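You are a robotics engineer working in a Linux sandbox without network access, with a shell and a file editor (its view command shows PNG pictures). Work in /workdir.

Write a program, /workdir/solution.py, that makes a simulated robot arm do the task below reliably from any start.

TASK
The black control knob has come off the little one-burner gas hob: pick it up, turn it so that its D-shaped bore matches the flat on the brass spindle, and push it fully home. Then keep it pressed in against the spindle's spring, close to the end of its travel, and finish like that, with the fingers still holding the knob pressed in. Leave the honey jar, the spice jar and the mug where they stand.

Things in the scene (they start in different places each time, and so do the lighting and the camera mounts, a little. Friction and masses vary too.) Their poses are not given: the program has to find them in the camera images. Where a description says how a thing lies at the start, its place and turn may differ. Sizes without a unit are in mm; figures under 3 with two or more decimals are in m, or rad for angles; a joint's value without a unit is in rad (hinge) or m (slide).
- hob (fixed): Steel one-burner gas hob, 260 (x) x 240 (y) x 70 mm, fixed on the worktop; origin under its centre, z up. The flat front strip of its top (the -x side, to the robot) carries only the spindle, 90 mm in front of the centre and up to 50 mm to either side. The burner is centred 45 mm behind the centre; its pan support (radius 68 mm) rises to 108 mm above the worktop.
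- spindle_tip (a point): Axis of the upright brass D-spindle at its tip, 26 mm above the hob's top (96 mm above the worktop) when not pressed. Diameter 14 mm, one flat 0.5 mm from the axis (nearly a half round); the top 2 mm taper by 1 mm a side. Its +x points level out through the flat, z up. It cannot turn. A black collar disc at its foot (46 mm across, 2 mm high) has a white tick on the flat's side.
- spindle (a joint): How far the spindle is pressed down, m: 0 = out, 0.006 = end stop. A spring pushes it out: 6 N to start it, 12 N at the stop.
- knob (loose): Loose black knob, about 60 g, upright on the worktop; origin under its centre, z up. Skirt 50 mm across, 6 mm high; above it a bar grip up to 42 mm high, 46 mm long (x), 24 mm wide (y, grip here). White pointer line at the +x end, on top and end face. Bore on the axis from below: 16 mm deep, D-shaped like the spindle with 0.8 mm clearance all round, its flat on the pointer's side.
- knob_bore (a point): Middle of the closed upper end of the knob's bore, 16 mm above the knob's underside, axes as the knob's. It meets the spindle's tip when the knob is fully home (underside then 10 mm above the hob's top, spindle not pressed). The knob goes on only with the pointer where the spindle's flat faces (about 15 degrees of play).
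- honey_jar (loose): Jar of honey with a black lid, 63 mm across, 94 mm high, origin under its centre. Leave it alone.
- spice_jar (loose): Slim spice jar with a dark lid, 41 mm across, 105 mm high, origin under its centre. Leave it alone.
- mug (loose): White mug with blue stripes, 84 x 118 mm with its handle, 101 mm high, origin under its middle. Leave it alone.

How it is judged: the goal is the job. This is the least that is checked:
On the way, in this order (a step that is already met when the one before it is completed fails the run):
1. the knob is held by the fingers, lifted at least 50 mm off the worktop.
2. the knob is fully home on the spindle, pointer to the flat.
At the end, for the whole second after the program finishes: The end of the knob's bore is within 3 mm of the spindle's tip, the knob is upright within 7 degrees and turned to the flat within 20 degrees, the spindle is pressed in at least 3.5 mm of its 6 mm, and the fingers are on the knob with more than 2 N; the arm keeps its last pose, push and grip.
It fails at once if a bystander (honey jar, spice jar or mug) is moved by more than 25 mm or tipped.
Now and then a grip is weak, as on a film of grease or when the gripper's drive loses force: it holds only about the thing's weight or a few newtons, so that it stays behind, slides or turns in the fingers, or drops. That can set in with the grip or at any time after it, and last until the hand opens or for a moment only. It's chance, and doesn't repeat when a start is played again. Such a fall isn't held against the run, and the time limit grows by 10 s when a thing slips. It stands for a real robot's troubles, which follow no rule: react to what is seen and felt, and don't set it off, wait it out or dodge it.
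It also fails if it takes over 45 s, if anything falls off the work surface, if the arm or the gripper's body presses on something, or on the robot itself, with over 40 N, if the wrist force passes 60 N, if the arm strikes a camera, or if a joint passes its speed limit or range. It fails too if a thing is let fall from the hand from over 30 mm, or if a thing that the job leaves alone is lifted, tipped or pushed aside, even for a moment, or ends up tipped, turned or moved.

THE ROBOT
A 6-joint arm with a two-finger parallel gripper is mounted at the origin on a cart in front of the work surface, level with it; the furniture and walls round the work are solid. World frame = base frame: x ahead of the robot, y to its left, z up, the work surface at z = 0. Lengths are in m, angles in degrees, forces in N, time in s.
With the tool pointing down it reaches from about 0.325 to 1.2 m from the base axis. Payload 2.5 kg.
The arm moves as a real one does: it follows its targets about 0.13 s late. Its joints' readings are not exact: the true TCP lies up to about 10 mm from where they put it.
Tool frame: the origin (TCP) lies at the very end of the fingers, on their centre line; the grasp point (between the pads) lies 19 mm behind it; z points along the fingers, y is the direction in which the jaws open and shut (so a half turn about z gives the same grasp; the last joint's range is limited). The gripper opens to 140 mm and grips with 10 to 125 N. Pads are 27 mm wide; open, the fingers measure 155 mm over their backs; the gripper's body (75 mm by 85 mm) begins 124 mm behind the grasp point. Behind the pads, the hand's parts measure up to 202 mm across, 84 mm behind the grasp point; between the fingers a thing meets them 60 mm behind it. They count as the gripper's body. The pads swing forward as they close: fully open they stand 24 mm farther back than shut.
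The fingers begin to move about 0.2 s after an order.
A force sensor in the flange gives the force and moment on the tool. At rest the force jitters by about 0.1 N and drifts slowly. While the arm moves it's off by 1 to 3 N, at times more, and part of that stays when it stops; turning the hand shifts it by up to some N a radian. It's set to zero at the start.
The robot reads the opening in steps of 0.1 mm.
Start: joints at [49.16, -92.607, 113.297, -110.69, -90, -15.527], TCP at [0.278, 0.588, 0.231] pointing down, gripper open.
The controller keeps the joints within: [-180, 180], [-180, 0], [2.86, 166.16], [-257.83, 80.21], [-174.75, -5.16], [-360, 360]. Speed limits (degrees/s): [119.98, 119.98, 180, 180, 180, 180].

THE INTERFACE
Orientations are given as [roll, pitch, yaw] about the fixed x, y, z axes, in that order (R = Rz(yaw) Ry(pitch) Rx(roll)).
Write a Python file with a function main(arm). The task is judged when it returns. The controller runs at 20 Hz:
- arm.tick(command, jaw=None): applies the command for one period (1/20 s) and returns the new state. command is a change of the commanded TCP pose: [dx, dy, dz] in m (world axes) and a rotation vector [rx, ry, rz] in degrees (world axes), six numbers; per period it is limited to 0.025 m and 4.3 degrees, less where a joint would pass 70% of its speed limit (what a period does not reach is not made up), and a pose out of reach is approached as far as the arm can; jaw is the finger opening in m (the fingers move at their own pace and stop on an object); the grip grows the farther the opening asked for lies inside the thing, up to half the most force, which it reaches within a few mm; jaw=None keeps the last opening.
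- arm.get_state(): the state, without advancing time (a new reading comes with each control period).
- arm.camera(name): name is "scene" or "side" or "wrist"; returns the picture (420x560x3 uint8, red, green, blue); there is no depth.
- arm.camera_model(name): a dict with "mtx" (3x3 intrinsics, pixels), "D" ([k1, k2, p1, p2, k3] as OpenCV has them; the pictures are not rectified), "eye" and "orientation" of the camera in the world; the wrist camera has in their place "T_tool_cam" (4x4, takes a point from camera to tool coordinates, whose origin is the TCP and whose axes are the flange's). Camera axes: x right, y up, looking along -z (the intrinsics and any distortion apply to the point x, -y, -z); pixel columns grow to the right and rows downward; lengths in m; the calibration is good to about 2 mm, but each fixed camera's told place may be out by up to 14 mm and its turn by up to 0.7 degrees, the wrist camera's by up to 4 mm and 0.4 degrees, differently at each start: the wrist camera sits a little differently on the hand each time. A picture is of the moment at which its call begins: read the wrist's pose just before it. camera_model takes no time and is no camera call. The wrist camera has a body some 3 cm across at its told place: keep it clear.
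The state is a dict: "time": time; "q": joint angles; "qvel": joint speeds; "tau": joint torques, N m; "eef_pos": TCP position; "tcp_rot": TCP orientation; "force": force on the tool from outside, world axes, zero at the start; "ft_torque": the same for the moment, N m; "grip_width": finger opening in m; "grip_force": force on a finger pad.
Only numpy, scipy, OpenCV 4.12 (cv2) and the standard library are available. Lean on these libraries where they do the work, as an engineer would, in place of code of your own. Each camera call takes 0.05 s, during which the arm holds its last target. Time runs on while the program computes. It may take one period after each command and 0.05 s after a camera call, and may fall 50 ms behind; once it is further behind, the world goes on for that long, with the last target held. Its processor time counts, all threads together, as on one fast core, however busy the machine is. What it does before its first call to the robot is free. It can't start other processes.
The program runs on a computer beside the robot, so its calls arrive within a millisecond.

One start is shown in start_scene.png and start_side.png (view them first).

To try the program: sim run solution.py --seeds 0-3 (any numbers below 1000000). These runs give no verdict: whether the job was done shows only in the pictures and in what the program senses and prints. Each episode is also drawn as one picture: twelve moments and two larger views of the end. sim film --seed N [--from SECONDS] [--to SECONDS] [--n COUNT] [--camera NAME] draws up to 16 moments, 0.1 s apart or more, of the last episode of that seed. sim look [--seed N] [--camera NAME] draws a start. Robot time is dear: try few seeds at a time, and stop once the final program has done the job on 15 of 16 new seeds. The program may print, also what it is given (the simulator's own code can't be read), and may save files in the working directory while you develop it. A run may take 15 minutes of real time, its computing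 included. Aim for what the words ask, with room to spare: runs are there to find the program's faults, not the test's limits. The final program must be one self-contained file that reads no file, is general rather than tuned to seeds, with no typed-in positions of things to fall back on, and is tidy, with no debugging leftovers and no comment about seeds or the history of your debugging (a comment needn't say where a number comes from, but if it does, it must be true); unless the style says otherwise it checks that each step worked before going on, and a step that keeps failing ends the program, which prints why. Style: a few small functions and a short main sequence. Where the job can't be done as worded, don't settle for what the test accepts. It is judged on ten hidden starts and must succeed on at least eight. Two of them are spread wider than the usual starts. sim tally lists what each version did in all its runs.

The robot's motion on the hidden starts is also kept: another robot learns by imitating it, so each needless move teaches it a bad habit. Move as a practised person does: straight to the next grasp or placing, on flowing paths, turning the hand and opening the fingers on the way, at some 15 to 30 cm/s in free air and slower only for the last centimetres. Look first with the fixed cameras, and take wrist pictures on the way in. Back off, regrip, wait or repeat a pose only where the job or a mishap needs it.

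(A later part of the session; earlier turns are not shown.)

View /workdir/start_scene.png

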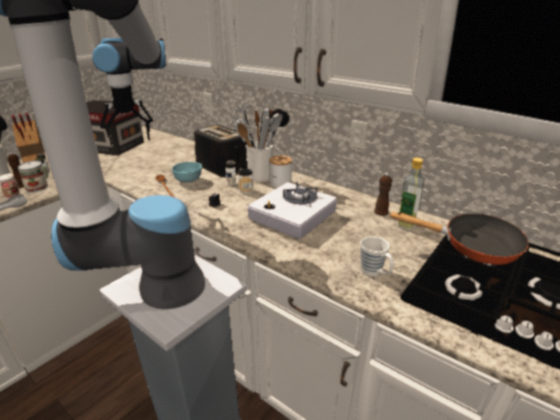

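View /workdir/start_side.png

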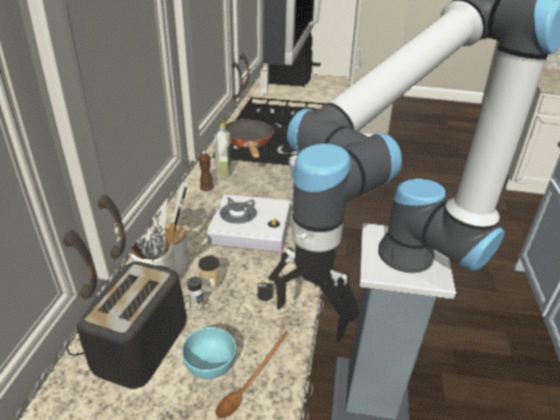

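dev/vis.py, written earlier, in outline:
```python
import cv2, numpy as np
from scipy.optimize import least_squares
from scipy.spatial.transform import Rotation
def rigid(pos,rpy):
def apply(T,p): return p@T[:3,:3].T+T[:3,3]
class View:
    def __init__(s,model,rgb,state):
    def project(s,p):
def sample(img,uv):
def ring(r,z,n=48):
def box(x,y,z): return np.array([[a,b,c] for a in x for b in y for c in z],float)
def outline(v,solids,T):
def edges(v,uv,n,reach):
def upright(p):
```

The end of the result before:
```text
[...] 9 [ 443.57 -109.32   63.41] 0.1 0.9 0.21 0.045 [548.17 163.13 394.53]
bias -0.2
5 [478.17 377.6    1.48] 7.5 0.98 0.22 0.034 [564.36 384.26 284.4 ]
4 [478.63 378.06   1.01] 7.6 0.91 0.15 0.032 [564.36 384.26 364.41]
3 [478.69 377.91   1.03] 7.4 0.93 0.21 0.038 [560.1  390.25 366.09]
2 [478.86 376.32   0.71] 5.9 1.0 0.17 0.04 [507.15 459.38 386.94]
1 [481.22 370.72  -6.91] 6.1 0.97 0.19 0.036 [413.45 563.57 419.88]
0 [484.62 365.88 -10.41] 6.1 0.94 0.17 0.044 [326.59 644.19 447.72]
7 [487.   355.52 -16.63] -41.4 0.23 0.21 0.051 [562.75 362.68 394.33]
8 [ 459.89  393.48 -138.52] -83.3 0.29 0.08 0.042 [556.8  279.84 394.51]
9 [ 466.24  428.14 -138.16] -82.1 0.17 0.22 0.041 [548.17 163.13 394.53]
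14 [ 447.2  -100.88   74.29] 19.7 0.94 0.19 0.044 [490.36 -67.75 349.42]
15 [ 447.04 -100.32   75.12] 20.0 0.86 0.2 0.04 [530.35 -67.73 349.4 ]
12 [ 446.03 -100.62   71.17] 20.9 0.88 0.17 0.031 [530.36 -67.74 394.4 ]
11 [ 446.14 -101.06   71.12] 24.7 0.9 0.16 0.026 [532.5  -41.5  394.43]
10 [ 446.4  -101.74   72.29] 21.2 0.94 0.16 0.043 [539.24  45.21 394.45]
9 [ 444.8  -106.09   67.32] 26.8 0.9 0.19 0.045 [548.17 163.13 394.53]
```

```bash
cd /workdir; mkdir -p dev/look; time (for s in $(seq 0 47); do for c in scene side wrist; do f=$(sim look --seed $s --camera $c | awk '{print $2}'); mv $f dev/look/${c}_$s.png; done; done); python3 - <<'E'
import cv2,numpy as np
ims=[cv2.imread(f'/workdir/dev/look/wrist_{i}.png')[170:400,360:560] for i in range(48)]
cv2.imwrite('/workdir/dev/show.png',np.vstack([np.hstack(ims[i:i+8]) for i in range(0,48,8)]))
E
```

View /workdir/dev/show.png

```text

real	7m53.430s
user	0m8.511s
sys	0m2.534s
```

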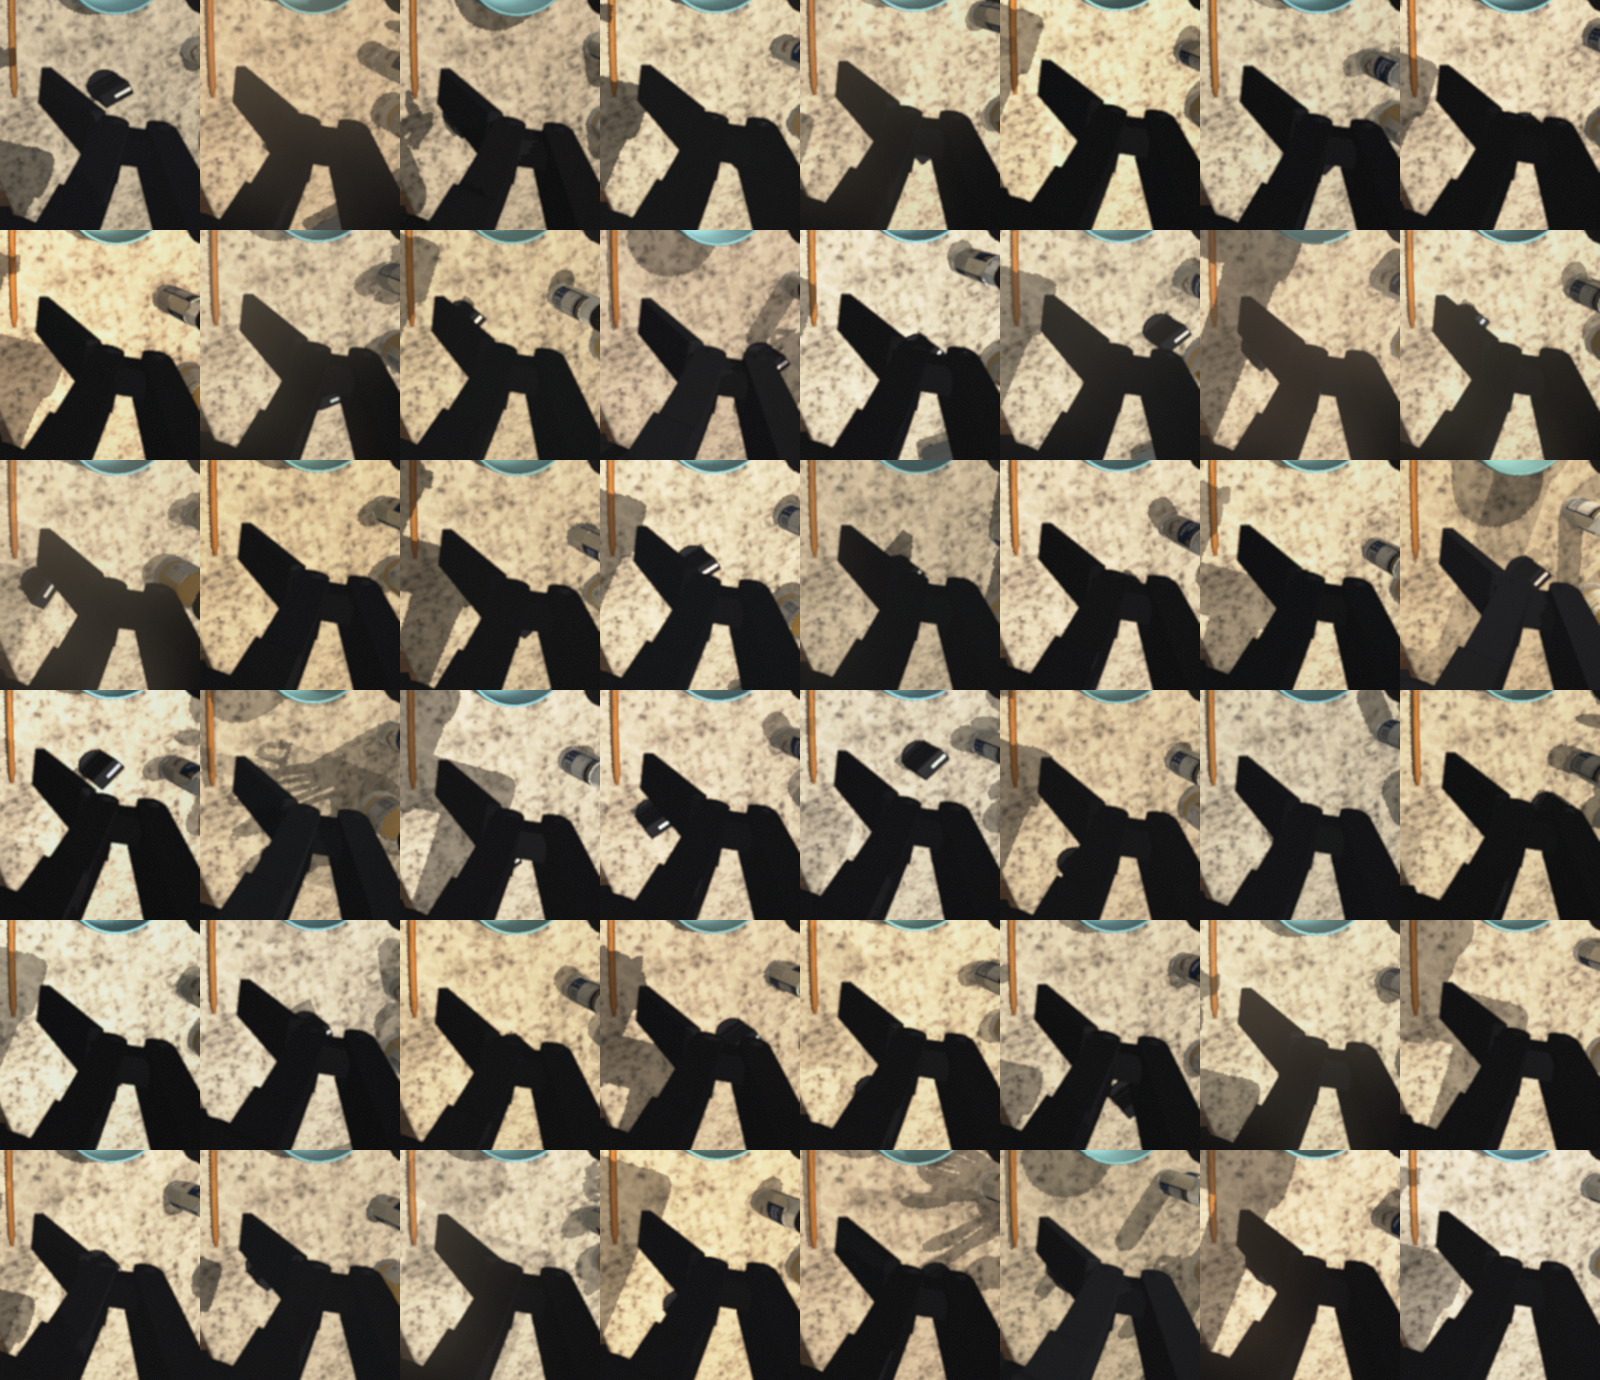

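```bash
cd /workdir; cat > dev/reg.py <<'E'
import cv2,numpy as np,pickle
sift=cv2.SIFT_create(contrastThreshold=.02);out={}
for c in('scene','side'):
    g=lambda im:cv2.createCLAHE(2,(4,4)).apply(cv2.cvtColor(im,6))
    ref=cv2.imread(f'dev/look/{c}_0.png');m=np.zeros((420,560),np.uint8)
    if c=='scene': m[100:350,90:]=1
    else: m[60:,60:440]=1
    k0,d0=sift.detectAndCompute(g(ref),m)
    for s in range(48):
        im=cv2.imread(f'dev/look/{c}_{s}.png');k,d=sift.detectAndCompute(g(im),None)
        M=[a for a,b in cv2.BFMatcher().knnMatch(d0,d,2) if a.distance<.8*b.distance]
        H,inl=cv2.findHomography(np.float32([k[a.trainIdx].pt for a in M]),np.float32([k0[a.queryIdx].pt for a in M]),cv2.RANSAC,2.5)
        out[c,s]=cv2.warpPerspective(im,H,(560,420),flags=cv2.INTER_CUBIC)[...,::-1].copy()
pickle.dump(out,open('dev/reg.pkl','wb'))
E
python3 dev/reg.py
cat > dev/t3.py <<'E'
import sys;sys.path.insert(0,'dev')
from vis import *
import pickle,time
from scipy.ndimage import maximum_filter
np.set_printoptions(precision=3,suppress=True,linewidth=200)
d=pickle.load(open('dev/p1.pkl','rb'));R=pickle.load(open('dev/reg.pkl','rb'))
def grid(z): 
    x,y=np.meshgrid(np.arange(.3,.8,.005),np.arange(-.6,.7,.005),indexing='ij');return np.stack([x,y,x*0+z],-1)
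def knob_score(v,G):
    uv=v.project(G);r=v.f*.025/np.linalg.norm(G-v.eye,axis=-1)[...,None]
    L=np.log(v.grey+10);c=ring(1,0,12)[:,:2]
    inner=np.mean([sample(L,uv+.55*r*k) for k in c],0)
    outer=np.sort([sample(L,uv+1.6*r*k) for k in c],0)
    return np.clip(outer[1:6].mean(0)-inner,0,None)
def collar_score(v,G):
    L=np.log(v.grey+10)
    inner=np.mean([sample(L,v.project(G+k)) for k in ring(.016,0,8)],0)
    outer=np.sort([sample(L,v.project(G+k)) for k in ring(.037,0,10)],0)
    Y=(v.rgb[...,0]-v.rgb[...,2])/(v.grey+30)
    brass=sample(Y,v.project(G+[0,0,.012]))-np.max([sample(Y,v.project(G+k)) for k in ring(.034,0,6)],0)
    return np.sqrt(np.clip(outer[1:4].mean(0)-inner,0,None)*np.clip(brass,0,None))
def peaks(S,G):
    S=S.copy();o=[]
    for _ in range(2):
        i=np.unravel_index(S.argmax(),S.shape);o.append(np.r_[G[i][:2],S[i]]);S[np.linalg.norm(G-G[i],axis=-1)<.07]=0
    return o
ims=[]
for s in range(48):
    V=[View(d['models'][c],R[c,s],d['pics'][0][1]) for c in('scene','side')]
    t=time.time();line=f'{s} ';im=V[0].rgb[...,::-1].astype(np.uint8).copy()
    for f,z in((knob_score,.02),(collar_score,.072)):
        G=grid(z);S=[f(v,G) for v in V];M=[maximum_filter(x,9) for x in S]
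        T=cv2.GaussianBlur(np.sqrt(M[0]+.02)*np.sqrt(M[1]+.02),(0,0),2)
        p=peaks(T,G);i=np.unravel_index(T.argmax(),T.shape)
        line+=f'{p[0]} {p[1]} ({M[0][i]:.2f} {M[1][i]:.2f}) | '
        cv2.circle(im,tuple(V[0].project(G[i]).astype(int).tolist()),10,(0,0,255))
    print(line,round(time.time()-t,2));ims.append(im[140:280,160:400])
cv2.imwrite('dev/show.png',np.vstack([np.hstack(ims[i:i+8]) for i in range(0,48,8)]))
E
python3 dev/t3.py
```

View /workdir/dev/show.png

```text
0 [0.475 0.39  1.323] [ 0.795 -0.275  0.688] (1.25 1.43) | [ 0.445 -0.085  0.454] [0.54  0.105 0.063] (0.50 0.50) |  0.23
1 [0.42  0.31  1.301] [ 0.795 -0.275  0.821] (1.73 1.04) | [0.47  0.    0.539] [0.355 0.54  0.097] (0.64 0.60) |  0.19
2 [0.4   0.38  1.485] [0.37  0.315 0.814] (1.92 1.22) | [ 0.485 -0.095  0.534] [0.36  0.535 0.073] (0.61 0.66) |  0.18
3 [0.5   0.245 1.631] [ 0.795 -0.275  0.976] (1.88 1.49) | [ 0.45  -0.095  0.478] [ 0.795 -0.28   0.095] (0.58 0.53) |  0.22
4 [0.47  0.285 1.152] [ 0.795 -0.27   0.748] (1.30 1.05) | [ 0.495 -0.105  0.409] [0.355 0.54  0.098] (0.52 0.42) |  0.22
5 [0.44  0.32  1.897] [ 0.795 -0.27   1.077] (2.15 1.73) | [ 0.46  -0.095  0.516] [ 0.71  -0.32   0.115] (0.61 0.57) |  0.23
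6 [0.46  0.27  1.457] [ 0.795 -0.27   0.798] (1.39 1.61) | [ 0.445 -0.065  0.497] [0.355 0.54  0.121] (0.52 0.58) |  0.23
7 [0.48  0.305 1.511] [ 0.795 -0.275  0.954] (1.40 1.67) | [ 0.43  -0.01   0.379] [0.355 0.535 0.079] (0.50 0.33) |  0.23
8 [0.43  0.3   1.132] [ 0.795 -0.27   0.631] (1.36 0.96) | [ 0.41  -0.09   0.451] [0.39  0.55  0.083] (0.58 0.46) |  0.23
9 [0.46  0.255 1.465] [ 0.795 -0.27   0.846] (2.15 1.03) | [ 0.48  -0.1    0.413] [ 0.71  -0.32   0.108] (0.62 0.35) |  0.22
10 [0.415 0.415 0.754] [ 0.795 -0.27   0.479] (1.06 0.53) | [ 0.44  -0.185  0.443] [0.365 0.565 0.058] (0.62 0.43) |  0.23
11 [0.535 0.285 0.79 ] [0.775 0.345 0.515] (1.45 0.44) | [ 0.42  -0.015  0.507] [0.35  0.535 0.088] (0.59 0.53) |  0.23
12 [0.475 0.325 1.261] [ 0.795 -0.27   1.013] (0.95 1.75) | [ 0.455 -0.015  0.453] [ 0.715 -0.32   0.106] (0.47 0.57) |  0.23
13 [0.545 0.33  1.576] [ 0.795 -0.275  0.951] (1.71 1.52) | [0.48  0.03  0.512] [0.355 0.54  0.106] (0.53 0.59) |  0.23
14 [0.39  0.375 0.701] [ 0.795 -0.27   0.62 ] (0.52 0.95) | [ 0.49  -0.105  0.496] [ 0.745 -0.115  0.081] (0.59 0.53) |  0.19
15 [0.42  0.41  1.659] [ 0.795 -0.27   1.001] (1.71 1.67) | [ 0.48  -0.125  0.483] [ 0.71  -0.315  0.114] (0.63 0.53) |  0.19
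16 [0.36  0.375 1.517] [ 0.795 -0.275  1.013] (1.62 1.46) | [ 0.475 -0.14   0.468] [0.35  0.535 0.107] (0.69 0.44) |  0.17
17 [0.515 0.23  1.429] [ 0.795 -0.275  0.806] (1.46 1.52) | [ 0.49  -0.155  0.514] [0.355 0.54  0.106] (0.74 0.52) |  0.19
18 [0.465 0.27  1.4  ] [ 0.795 -0.275  0.768] (1.38 1.50) | [ 0.43  -0.035  0.461] [0.39 0.55 0.08] (0.58 0.50) |  0.16
19 [0.455 0.37  1.727] [ 0.795 -0.27   0.707] (1.99 1.55) | [ 0.475 -0.01   0.55 ] [0.355 0.535 0.087] (0.63 0.57) |  0.13
20 [0.45  0.355 1.487] [ 0.795 -0.27   0.603] (1.59 1.46) | [ 0.4   -0.225  0.128] [0.355 0.54  0.101] (0.81 0.00) |  0.13
21 [0.485 0.295 1.595] [ 0.795 -0.27   0.965] (1.58 1.73) | [ 0.48 -0.04  0.51] [ 0.715 -0.32   0.125] (0.52 0.60) |  0.13
22 [0.45  0.325 1.101] [ 0.795 -0.27   0.573] (1.38 0.89) | [ 0.435 -0.145  0.248] [0.39  0.55  0.072] (0.59 0.17) |  0.13
23 [0.485 0.335 1.134] [ 0.795 -0.275  0.511] (1.18 1.14) | [ 0.5  -0.05  0.52] [0.355 0.53  0.071] (0.51 0.67) |  0.17
24 [0.47  0.405 1.772] [ 0.795 -0.27   1.031] (1.92 1.71) | [ 0.42  -0.06   0.517] [0.355 0.535 0.09 ] (0.64 0.53) |  0.18
25 [0.4   0.255 0.843] [ 0.795 -0.275  0.693] (1.45 0.47) | [ 0.46  -0.18   0.444] [0.355 0.54  0.128] (0.71 0.42) |  0.15
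26 [0.43  0.27  1.107] [ 0.795 -0.27   0.922] (1.61 0.79) | [ 0.39  -0.15   0.128] [ 0.71  -0.32   0.107] (0.74 0.00) |  0.2
27 [0.375 0.365 1.733] [ 0.795 -0.27   0.952] (1.95 1.58) | [ 0.43  -0.145  0.496] [0.355 0.535 0.114] (0.66 0.53) |  0.19
28 [0.505 0.405 1.335] [ 0.795 -0.27   0.742] (1.19 1.55) | [ 0.45 -0.09  0.42] [0.355 0.535 0.083] (0.53 0.43) |  0.17
29 [0.38  0.26  1.009] [ 0.795 -0.27   0.657] (1.89 0.53) | [ 0.47  -0.135  0.49 ] [0.515 0.17  0.075] (0.72 0.48) |  0.19
30 [0.41  0.285 1.016] [ 0.795 -0.27   0.644] (1.80 0.69) | [ 0.485 -0.06   0.546] [ 0.795 -0.29   0.112] (0.66 0.59) |  0.22
31 [0.515 0.31  1.125] [ 0.795 -0.275  0.734] (0.78 1.69) | [ 0.465 -0.195  0.42 ] [ 0.72  -0.105  0.101] (0.48 0.49) |  0.22
32 [0.46  0.29  1.454] [ 0.795 -0.275  0.842] (1.97 1.11) | [ 0.485 -0.04   0.456] [0.365 0.56  0.115] (0.61 0.43) |  0.21
33 [0.465 0.355 1.037] [0.755 0.35  0.453] (1.24 0.88) | [ 0.425 -0.095  0.428] [0.355 0.54  0.092] (0.60 0.38) |  0.24
34 [0.465 0.315 1.03 ] [ 0.795 -0.275  0.585] (1.13 0.96) | [ 0.415 -0.04   0.418] [0.355 0.535 0.071] (0.51 0.41) |  0.24
35 [0.505 0.32  1.652] [ 0.795 -0.275  0.809] (1.98 1.44) | [ 0.435 -0.21   0.357] [ 0.795 -0.285  0.131] (0.73 0.35) |  0.24
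36 [0.38  0.26  1.081] [ 0.795 -0.275  0.886] (1.96 0.60) | [ 0.41  -0.095  0.433] [0.355 0.535 0.1  ] (0.68 0.35) |  0.2
37 [0.465 0.215 1.   ] [ 0.795 -0.27   0.544] (1.07 0.98) | [ 0.495 -0.1    0.415] [0.555 0.31  0.084] (0.44 0.50) |  0.15
38 [0.43  0.29  1.367] [ 0.795 -0.27   1.076] (2.16 0.94) | [ 0.43  -0.255  0.12 ] [ 0.71  -0.315  0.117] (0.71 0.00) |  0.15
39 [0.455 0.32  0.767] [ 0.795 -0.275  0.542] (0.99 0.61) | [ 0.495 -0.065  0.445] [ 0.715 -0.315  0.075] (0.57 0.45) |  0.16
40 [0.455 0.345 1.804] [ 0.795 -0.275  0.955] (2.15 1.60) | [ 0.45  -0.05   0.552] [0.405 0.275 0.08 ] (0.62 0.58) |  0.15
41 [0.4   0.37  1.064] [0.37  0.305 0.602] (1.72 0.65) | [ 0.485 -0.105  0.448] [0.35  0.535 0.085] (0.62 0.37) |  0.22
42 [0.435 0.335 1.487] [ 0.795 -0.27   0.894] (1.48 1.59) | [ 0.43  -0.045  0.509] [0.355 0.535 0.099] (0.66 0.53) |  0.19
43 [0.395 0.29  1.183] [ 0.795 -0.275  0.754] (1.11 1.42) | [ 0.405 -0.215  0.116] [0.355 0.535 0.077] (0.58 0.01) |  0.16
44 [0.5   0.3   1.144] [ 0.795 -0.275  0.667] (1.73 0.77) | [ 0.46  -0.12   0.482] [0.355 0.54  0.097] (0.73 0.43) |  0.18
45 [0.4   0.365 1.324] [0.37 0.3  0.66] (1.60 1.18) | [ 0.43  -0.085  0.557] [0.35  0.535 0.101] (0.69 0.61) |  0.23
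46 [0.4   0.375 0.701] [ 0.795 -0.27   0.615] (0.74 0.67) | [ 0.435 -0.235  0.115] [0.75  0.42  0.064] (0.65 0.00) |  0.23
47 [0.48  0.295 1.436] [ 0.795 -0.27   0.801] (1.34 1.65) | [ 0.435 -0.08   0.524] [0.39 0.55 0.09] (0.61 0.58) |  0.23
```

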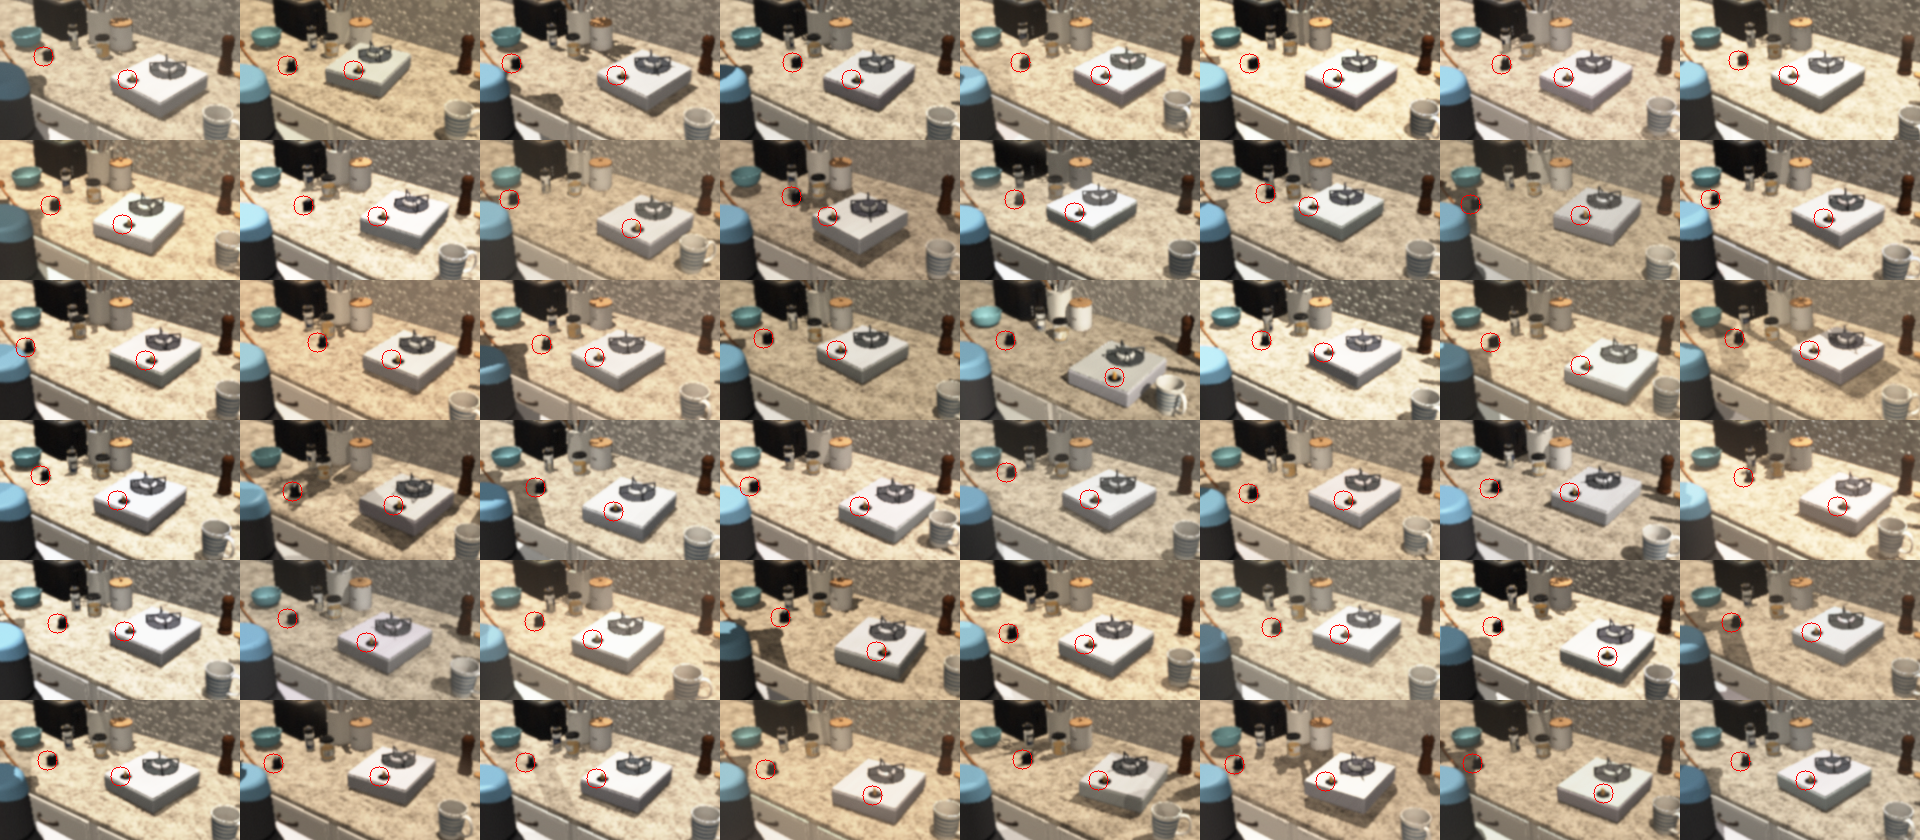

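```bash
cd /workdir; cat > solution.py <<'E'
"""Put the hob's control knob back on its D-spindle and keep it pressed in.

A pose is [x, y, z, yaw] in m and rad; the hand always points straight down.
"""
import cv2
import numpy as np
from scipy.ndimage import maximum_filter
from scipy.optimize import least_squares
from scipy.spatial.transform import Rotation

DT = 0.05
SKIRT_TOP, BAR_TOP, BAR_WIDTH, BORE_DEPTH = 0.006, 0.042, 0.024, 0.016
COLLAR_TOP, SPINDLE_LENGTH, SPINDLE_TRAVEL = 0.072, 0.024, 0.006
CLEAR_HEIGHT = 0.125        # above the jars, the mug and the pan support
JAW_OPEN, JAW_SHUT = 0.040, 0.012
EDGE_BIAS = -0.2            # px by which a dark outline is seen outside its true place


class Failure(Exception):
    """A step cannot be done."""


# ---------------------------------------------------------------- geometry

def rigid(position, rpy_degrees):
    frame = np.eye(4)
    frame[:3, :3] = Rotation.from_euler("xyz", rpy_degrees, degrees=True).as_matrix()
    frame[:3, 3] = position
    return frame


def place(pose, points):
    """World coordinates of points given in the frame of an upright pose."""
    c, s = np.cos(pose[3]), np.sin(pose[3])
    return np.asarray(points) @ np.array([[c, s, 0], [-s, c, 0], [0, 0, 1]]) + pose[:3]


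def compose(pose, offset):
    return np.r_[place(pose, offset[:3]), pose[3] + offset[3]]


def wrap(angle):
    return (angle + np.pi) % (2 * np.pi) - np.pi


def relative(base, pose):
    """The offset for which compose(base, offset) is pose."""
    return np.r_[place([0, 0, 0, -base[3]], pose[:3] - base[:3]), wrap(pose[3] - base[3])]


def apart(a, b):
    return np.hypot(a[0] - b[0], a[1] - b[1])


def ring(radius, z, count):
    angle = np.arange(count) * 2 * np.pi / count
    return np.c_[radius * np.cos(angle), radius * np.sin(angle), np.full(count, z)]


def lattice(xs, ys, zs):
    return np.stack(np.meshgrid(xs, ys, zs, indexing="ij"), -1).reshape(-1, 3)


def level_grid(x_range, y_range, z, step):
    x, y = np.meshgrid(np.arange(*x_range, step), np.arange(*y_range, step), indexing="ij")
    return np.stack([x, y, np.full_like(x, z)], -1)


def grid_round(centre, z, radius, step):
    span = np.array([-radius, radius + step / 2])
    return level_grid(centre[0] + span, centre[1] + span, z, step)


# Shapes are lists of convex solids, each given by its corners.
KNOB = [np.r_[ring(0.025, 0, 48), ring(0.025, SKIRT_TOP, 48)],
        lattice([-0.023, 0.023], [-0.012, 0.012], [SKIRT_TOP, BAR_TOP])]
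COLLAR = [np.r_[ring(0.023, 0, 48), ring(0.023, -0.002, 48)]]


# ------------------------------------------------------------------ vision

class View:
    """A rectified picture with the projection that goes with it."""

    def __init__(self, arm, name):
        model, state = arm.camera_model(name), arm.get_state()
        self.rgb = cv2.undistort(arm.camera(name), model["mtx"], model["D"]).astype(np.float32)
        self.grey = cv2.cvtColor(self.rgb, cv2.COLOR_RGB2GRAY)
        self.log_red = np.log(self.rgb[..., 0] + 10)
        self.hand = np.r_[state["eef_pos"], np.radians(state["tcp_rot"][2])]
        if name == "wrist":
            camera = rigid(state["eef_pos"], state["tcp_rot"]) @ model["T_tool_cam"]
        else:
            camera = rigid(model["eye"], model["orientation"])
        self.eye, self.focal = camera[:3, 3], model["mtx"][0, 0]
        self.matrix = model["mtx"] @ np.diag([1, -1, -1]) @ np.linalg.inv(camera)[:3]

    def project(self, points):
        pixels = points @ self.matrix[:, :3].T + self.matrix[:, 3]
        return pixels[..., :2] / pixels[..., 2:]

    def at(self, image, points):
        return sample(image, self.project(points))


def sample(image, pixels):
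    rows = pixels.reshape(-1, pixels.shape[-2], 2).astype(np.float32)
    return cv2.remap(image, rows, None, cv2.INTER_LINEAR).reshape(pixels.shape[:-1])


def knob_score(view, grid):
    """How much each grid point looks like the middle of a dark spot of the knob's size."""
    pixels = view.project(grid)
    radius = view.focal * 0.025 / np.linalg.norm(grid - view.eye, axis=-1, keepdims=True)
    spokes = ring(1, 0, 12)[:, :2]
    inner = np.mean([sample(view.log_red, pixels + 0.55 * radius * s) for s in spokes], 0)
    outer = np.sort([sample(view.log_red, pixels + 1.6 * radius * s) for s in spokes], 0)
    return np.maximum(outer[1:6].mean(0) - inner, 0)


def collar_score(view, grid):
    """How much each grid point looks like a dark disc on steel with brass in its middle."""
    inner = np.mean([view.at(view.log_red, grid + p) for p in ring(0.016, 0, 8)], 0)
    outer = np.sort([view.at(view.log_red, grid + p) for p in ring(0.035, 0, 10)], 0)
    yellow = (view.rgb[..., 0] - view.rgb[..., 2]) / (view.grey + 30)
    around = np.sort([view.at(yellow, grid + p) for p in ring(0.034, 0, 6)], 0)
    brass = view.at(yellow, grid + place(np.zeros(4), [-0.002, 0, 0.012])) - around[-2]
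    return np.sqrt(np.maximum(outer[1:4].mean(0) - inner, 0) * np.maximum(brass, 0))


def best_point(grid, score):
    index = np.unravel_index(score.argmax(), score.shape)
    return grid[index], score[index]


def survey(views, scorer, z):
    """Best place for a thing in the fixed views, which may disagree or be blocked."""
    grid = level_grid((0.3, 0.7), (-0.6, 0.65), z, 0.006)
    score = np.prod([maximum_filter(scorer(view, grid), 7) + 0.25 for view in views], 0)
    return best_point(grid, np.sqrt(cv2.GaussianBlur(score, (0, 0), 2)) - 0.25)


def outline(view, shape, pose):
    """Points on a shape's silhouette, in its own frame, and their normals in the picture."""
    corners = [view.project(place(pose, solid)).astype(np.float32) for solid in shape]
    hulls = [cv2.convexHull(c, returnPoints=False)[:, 0] for c in corners]
    points, normals = [], []
    for solid, pixels, hull in zip(shape, corners, hulls):
        others = [c[h] for c, h in zip(corners, hulls) if h is not hull]
        for a, b in zip(hull, np.roll(hull, -1)):
            side = pixels[b] - pixels[a]
            length = np.hypot(*side)
            count = max(1, int(length / 3) - 1)
            for t in np.arange(1, count + 1) / (count + 1):
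                pixel = (pixels[a] + t * side).tolist()
                if all(cv2.pointPolygonTest(other, pixel, True) < -2 for other in others):
                    points.append(solid[a] + t * (solid[b] - solid[a]))
                    normals.append([side[1] / length, -side[0] / length])
    return np.array(points), np.array(normals)


def find_edges(view, pixels, normals, reach):
    """Sub-pixel dark-to-light edges along the normals, and which of them are clear."""
    def profiles(offsets):
        return sample(view.grey, pixels[:, None] + offsets[..., None] * normals[:, None])

    steps = np.arange(-reach - 1.5, reach + 1.6, 0.5)
    coarse = np.log(profiles(steps[None]) + 5)
    offset = steps[3:-3][np.argmax(coarse[:, 6:] - coarse[:, :-6], 1)]
    window = np.linspace(-2.5, 2.5, 21)
    for _ in range(3):
        fine = profiles(offset[:, None] + window)
        weight = np.maximum(np.diff(fine), 0) ** 2 + 1e-6
        offset = offset + weight @ (window[1:] + window[:-1]) / 2 / weight.sum(1)
    clear = (fine[:, -1] > 1.2 * fine[:, 0] + 6) & (abs(offset) < reach + 1)
    return pixels + (offset - EDGE_BIAS)[:, None] * normals, clear


def fit_outline(view, shape, guess, spread, reaches=(6, 4, 2, 2)):
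    """Pose of a dark shape near a guess, and the share of its outline that fits."""
    def misses(change):
        return ((edges - view.project(place(guess + change * spread, points))) * normals).sum(1)

    change = np.zeros(4)
    for reach in reaches:
        pose = guess + change * spread
        points, normals = outline(view, shape, pose)
        edges, clear = find_edges(view, view.project(place(pose, points)), normals, reach)
        for tolerance in (reach / 2, reach / 4):
            weight = clear / 0.5 / np.hypot(1, misses(change) / tolerance)
            change = least_squares(lambda c: np.r_[weight * misses(c), c], change,
                                   method="lm", xtol=1e-3, ftol=1e-3).x
    return guess + change * spread, np.mean(clear & (abs(misses(change)) < 0.6))


def line_contrast(view, centres, yaws, start, end, z):
    """How far a radial line stands out white from its flanks, for each yaw and centre."""
    marks = lattice(np.linspace(start, end, 5), [-0.006, 0, 0.006], [z])
    turned = np.array([place([0, 0, 0, yaw], marks) for yaw in yaws])
    level = view.at(view.log_red, turned[:, None] + centres[:, None])
    level = level.reshape(len(yaws), len(centres), 5, 3)
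    return (level[..., 1] - np.maximum(level[..., 0], level[..., 2])).mean(-1)


def see_knob(view, near, radius):
    """Pose of the knob standing upright within radius of near, or None."""
    grid = grid_round(near, near[2] + BAR_TOP / 2, radius, 0.003)
    middle, _ = best_point(grid, knob_score(view, grid))
    centres = grid_round(middle, near[2], 0.008, 0.002).reshape(-1, 3)
    yaws = np.radians(np.arange(-180, 180, 10))
    contrast = line_contrast(view, centres, yaws, -0.002, 0.019, BAR_TOP)
    turn, centre = np.unravel_index(contrast.argmax(), contrast.shape)
    guess = np.r_[middle[:2], near[2], yaws[turn]]
    pose, share = fit_outline(view, KNOB, guess, np.array([0.01, 0.01, 0.01, 0.2]))
    ends = line_contrast(view, pose[None, :3], pose[3] + np.array([0, np.pi]), 0.009, 0.019, BAR_TOP)
    pose[3] = wrap(pose[3] + np.pi * ends.argmax())
    print("knob", np.round(pose * [1e3, 1e3, 1e3, 57.3], 1), round(share, 2), ends.ravel().round(2), view.hand.round(3))
    return pose if share > 0.6 and np.ptp(ends) > 0.2 else None


def see_spindle(view, near, radius):
    """Pose of the spindle's collar within radius of near, yaw through the flat, or None."""
    grid = grid_round(near, near[2], radius, 0.003)
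    middle, _ = best_point(grid, cv2.GaussianBlur(collar_score(view, grid), (0, 0), 1))
    pose, share = fit_outline(view, COLLAR, np.r_[middle, 0], np.array([0.01, 0.01, 0.01, 1e-6]))
    yaws = np.radians(np.arange(-180, 180))
    tick = line_contrast(view, pose[None, :3], yaws, 0.013, 0.019, 0)[:, 0]
    pose[3] = np.angle(np.maximum(tick - tick.max() / 2, 0) @ np.exp(1j * yaws))
    print("spindle", np.round(pose * [1e3, 1e3, 1e3, 57.3], 1), round(share, 2), tick.max().round(2), view.hand.round(3))
    return pose if share > 0.6 and tick.max() > 0.2 else None


def see_held(view, held):
    """The knob's pose in the hand, and the share of its outline that fits."""
    pose, share = fit_outline(view, KNOB, compose(view.hand, held),
                              np.array([0.005, 0.005, 1e-6, 1e-6]), (4, 2, 2))
    print("held", np.round(relative(view.hand, pose) * [1e3, 1e3, 1e3, 57.3], 1), round(share, 2))
    return relative(view.hand, pose), share


# ------------------------------------------------------------------ motion

def closing_speed(distance, top, braking):
    return min(top, np.sqrt(2 * braking * distance + (braking * 2 * DT) ** 2) - braking * 2 * DT + 1e-9,
               ) if False else min(top, np.sqrt(2 * braking * distance), distance / (2 * DT))


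class Hand:
    """Steers the commanded pose towards goals, with limited speed and acceleration."""

    def __init__(self, arm):
        self.arm, self.state = arm, arm.get_state()
        self.target, self.velocity = self.pose, np.zeros(4)
        self.jaw, self.forces = None, [self.state["force"]]

    @property
    def pose(self):
        return np.r_[self.state["eef_pos"], np.radians(self.state["tcp_rot"][2])]

    @property
    def holding(self):
        return abs(self.state["grip_width"] - BAR_WIDTH) < 0.003

    def mean_force(self, count):
        return np.mean(self.forces[-count:], 0)

    def shift(self, change):
        """Move the target by [dx, dy, dz, dyaw] in one control period."""
        self.velocity = np.asarray(change) / DT
        self.target = self.target + change
        self.state = self.arm.tick([*change[:3], 0, 0, np.degrees(change[3])], self.jaw)
        self.forces.append(self.state["force"])

    def steer(self, goal, across=0.28, upright=0.22):
        """One period of a smooth move towards goal."""
        error = np.r_[goal[:3] - self.target[:3], wrap(goal[3] - self.target[3])]
        change = np.zeros(4)
        for axes, top, rate in (([0, 1], across, 0.6), ([2], upright, 0.7), ([3], 1.3, 4.0)):
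            distance = np.linalg.norm(error[axes]) + 1e-9
            wanted = error[axes] / distance * closing_speed(distance, top, rate)
            gain = wanted - self.velocity[axes]
            gain *= min(1, 1.6 * rate * DT / (np.linalg.norm(gain) + 1e-9))
            change[axes] = (self.velocity[axes] + gain) * DT
        self.shift(change)

    def wait(self, seconds):
        for _ in range(round(seconds / DT)):
            self.shift(np.zeros(4))

    def look(self):
        return View(self.arm, "wrist")


# ------------------------------------------------------------------- steps

def reach_knob(hand, rough):
    """Bring the open fingers down round the bar, looking on the way; returns the knob's pose."""
    hand.jaw = JAW_OPEN
    bearing = np.arctan2(rough[1], rough[0])
    knob, seen_from, last_look = np.r_[rough[:2], 0, 0], np.inf, hand.state["time"] + 0.3
    while True:
        off = apart(hand.target, knob) + 0.03 * abs(wrap(knob[3] - hand.target[3]))
        height = min(0.09 + 0.4 * off, 0.015 + 5 * off) if seen_from < 0.2 else 0.09 + 0.4 * off
        hand.steer(knob + [0, 0, height, 0])
        distance = np.linalg.norm(hand.pose[:3] - knob[:3])
        if hand.state["time"] > last_look + 0.22 and distance > 0.055:
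            last_look = hand.state["time"]
            seen = see_knob(hand.look(), knob, 0.045 if seen_from == np.inf else 0.009)
            if seen is not None:
                knob, seen_from = seen, distance
        if hand.target[2] < knob[2] + 0.018:
            return knob


def grip_knob(hand, knob):
    """Lower the fingertips to the skirt and close on the bar; returns the knob's offset in the hand."""
    for _ in range(3):
        hand.steer(knob - [0, 0, 0.01, 0], upright=0.015)
    zero = hand.mean_force(2)
    while hand.state["force"][2] - zero[2] < 4:
        if hand.target[2] < knob[2] - 0.004:
            raise Failure("the fingertips did not meet the knob's skirt")
        hand.steer(knob - [0, 0, 0.01, 0], upright=0.012)
    hand.jaw = JAW_SHUT
    hand.shift(np.r_[0, 0, hand.pose[2] + 0.0015 - hand.target[2], 0])
    hand.wait(0.6)
    return np.r_[relative(hand.pose, knob)[:3], 0]


def over_spindle(spindle, held, height):
    """Hand pose that has the knob's underside at height above the spindle's tip."""
    return compose(spindle, np.r_[-held[:2], SPINDLE_LENGTH + height - held[2], 0])


def carry(hand, rough, held):
    spindle = np.r_[rough, np.arctan2(rough[1], rough[0])]
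    floor, seen_from, last_look = hand.target[2], np.inf, hand.state["time"]
    while True:
        goal = over_spindle(spindle, held, 0.005)
        if seen_from > 0.08:
            goal = compose(goal, [-0.045, 0, 0, 0])
        off = apart(hand.target, over_spindle(spindle, held, 0))
        goal[2] += min(0.025, 0.5 * off)
        hand.steer(goal, across=0.28 * np.clip((hand.target[2] - floor - 0.04) / 0.07, 0, 1))
        if not hand.holding:
            raise Failure("lost")
        if seen_from > 0.08 and hand.state["time"] > last_look + 0.22:
            last_look, view = hand.state["time"], hand.look()
            held, share = see_held(view, held)
            if apart(view.hand, spindle) < 0.25:
                seen = see_spindle(view, spindle, 0.045 if seen_from == np.inf else 0.009)
                if seen is not None:
                    spindle, seen_from = seen, apart(view.hand, seen)
        if seen_from <= 0.08 and apart(hand.pose, goal) < 0.0005:
            return spindle, held


def press(hand, spindle, held):
    tip = over_spindle(spindle, held, 0)
    zero = hand.mean_force(3)
    while (push := hand.state["force"][2] - zero[2]) < 15:
        hand.steer(tip - [0, 0, 0.04, 0], upright=0.03 if push < 3 else 0.008)
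    hand.shift(np.r_[0, 0, hand.pose[2] + 0.0005 - hand.target[2], 0])
    hand.wait(0.5)
    print("depth", tip[2] - hand.pose[2], hand.mean_force(3) - zero)


def main(arm):
    views = [View(arm, name) for name in ("scene", "side")]
    knob, a = survey(views, knob_score, BAR_TOP / 2)
    spindle, b = survey(views, collar_score, COLLAR_TOP)
    print(knob, a, spindle, b)
    hand = Hand(arm)
    knob = reach_knob(hand, knob)
    held = grip_knob(hand, knob)
    print(held)
    spindle, held = carry(hand, spindle, held)
    press(hand, spindle, held)
    return hand
E
cat > dev/rec.py <<'E'
import pickle,time,traceback,numpy as np
class Rec:
    def __init__(s,a): s.a=a;s.log=[];s.pics=[]
    def tick(s,c,jaw=None):
        r=s.a.tick(c,jaw);s.log.append((np.array(c,float),jaw,r))
        if r['time']>40: raise RuntimeError('dev timeout')
        return r
    def get_state(s): return s.a.get_state()
    def camera_model(s,n): return s.a.camera_model(n)
    def camera(s,n):
        st=s.a.get_state();im=s.a.camera(n);s.pics.append((n,st,im));return im
NS={'__name__':'sol'};exec(open('/workdir/solution.py').read(),NS)
def extra(r,h): pass
def main(arm):
    r=Rec(arm)
    try: h=NS['main'](r);extra(r,h)
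    except Exception: print(traceback.format_exc())
    m={n:arm.camera_model(n) for n in('scene','side','wrist')}
    tag='%04d'%(int(abs(m['scene']['eye'][0])*1e7)%10000);print('tag',tag)
    pickle.dump(dict(log=r.log,pics=r.pics,models=m),open(f'/workdir/dev/r_{tag}.pkl','wb'))
E
cat > dev/log.py <<'E'
import pickle,sys,numpy as np
np.set_printoptions(precision=1,suppress=True,linewidth=200,floatmode='fixed')
d=pickle.load(open(f'dev/r_{sys.argv[1]}.pkl','rb'));a,b=(float(x) for x in sys.argv[2:4])
for c,j,s in d['log']:
    if a<=s['time']<=b: print('%.2f'%s['time'],c[:3]*1e3,'%.1f'%c[5],s['eef_pos']*1e3,'%.1f'%s['tcp_rot'][2],'F',s['force'],'M',s['ft_torque']*1e2,'w %.1f g %.1f'%(s['grip_width']*1e3,s['grip_force']))
E
sim run dev/rec.py --seeds 0
```

```text
seed 0: ran (9.3 s)
  peaks (forces smoothed over 0.04 s; joint_speed as a share of its limit): {'wrist_N': 21.6, 'joint_speed': 0.33}
  printed:
    [0.474 0.39  0.021] 1.2995131 [ 0.444 -0.084  0.072] 0.39358687
    knob [481.4 370.1  -6.9   6.4] 0.92 [ 1.11 -0.01] [0.34  0.526 0.187 0.666]
    knob [479.  375.2   0.8  14.7] 0.55 [ 0.09 -0.  ] [0.379 0.485 0.161 0.401]
    knob [478.8 376.3   0.5   6.7] 0.94 [ 1.41 -0.16] [0.416 0.443 0.136 0.178]
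    knob [ 4.785e+02  3.770e+02 -1.000e-01  7.600e+00] 1.0 [ 1.35 -0.09] [0.452 0.404 0.115 0.12 ]
    knob [478.1 377.   -0.    7.3] 0.89 [1.44 0.  ] [0.474 0.382 0.091 0.126]
    [-2.75242876e-04 -7.19923431e-05 -1.26625841e-02  0.00000000e+00]
    held [ -0.2  -0.2 -12.7  -0. ] 0.42
    held [ -0.2  -0.3 -12.7  -0. ] 0.57
    held [ -0.3  -0.3 -12.7   0. ] 0.65
    held [ -0.2  -0.3 -12.7   0. ] 0.6
    held [ -0.3  -0.3 -12.7   0. ] 0.63
    held [ -0.3  -0.3 -12.7   0. ] 0.58
    held [ -0.3  -0.3 -12.7   0. ] 0.6
    spindle [ 446.8  -93.2   65.6 -108.5] 0.06 0.86 [ 0.436  0.129  0.139 -0.187]
    held [ -0.3  -0.3 -12.7   0. ] 0.53
    spindle [ 447.  -102.2   72.1  -49.7] 0.96 1.56 [ 0.426  0.074  0.139 -0.187]
    held [ -0.3  -0.4 -12.7   0. ] 0.58
    spindle [ 447.3 -100.9   73.4  -26.1] 0.96 1.45 [ 0.42   0.019  0.139 -0.237]
    held [ -0.3  -0.4 -12.7   0. ] 0.55
    spindle [447.8 -99.3  74.6 -25.3] 0.94 0.97 [ 0.416 -0.035  0.14  -0.409]
    depth 0.008677038455338432 [-1.32113229  2.41010324 10.73160918]
    tag 3128
seed 0 drawn, picture: /workdir/pics/film_3_0.png
1 run
```

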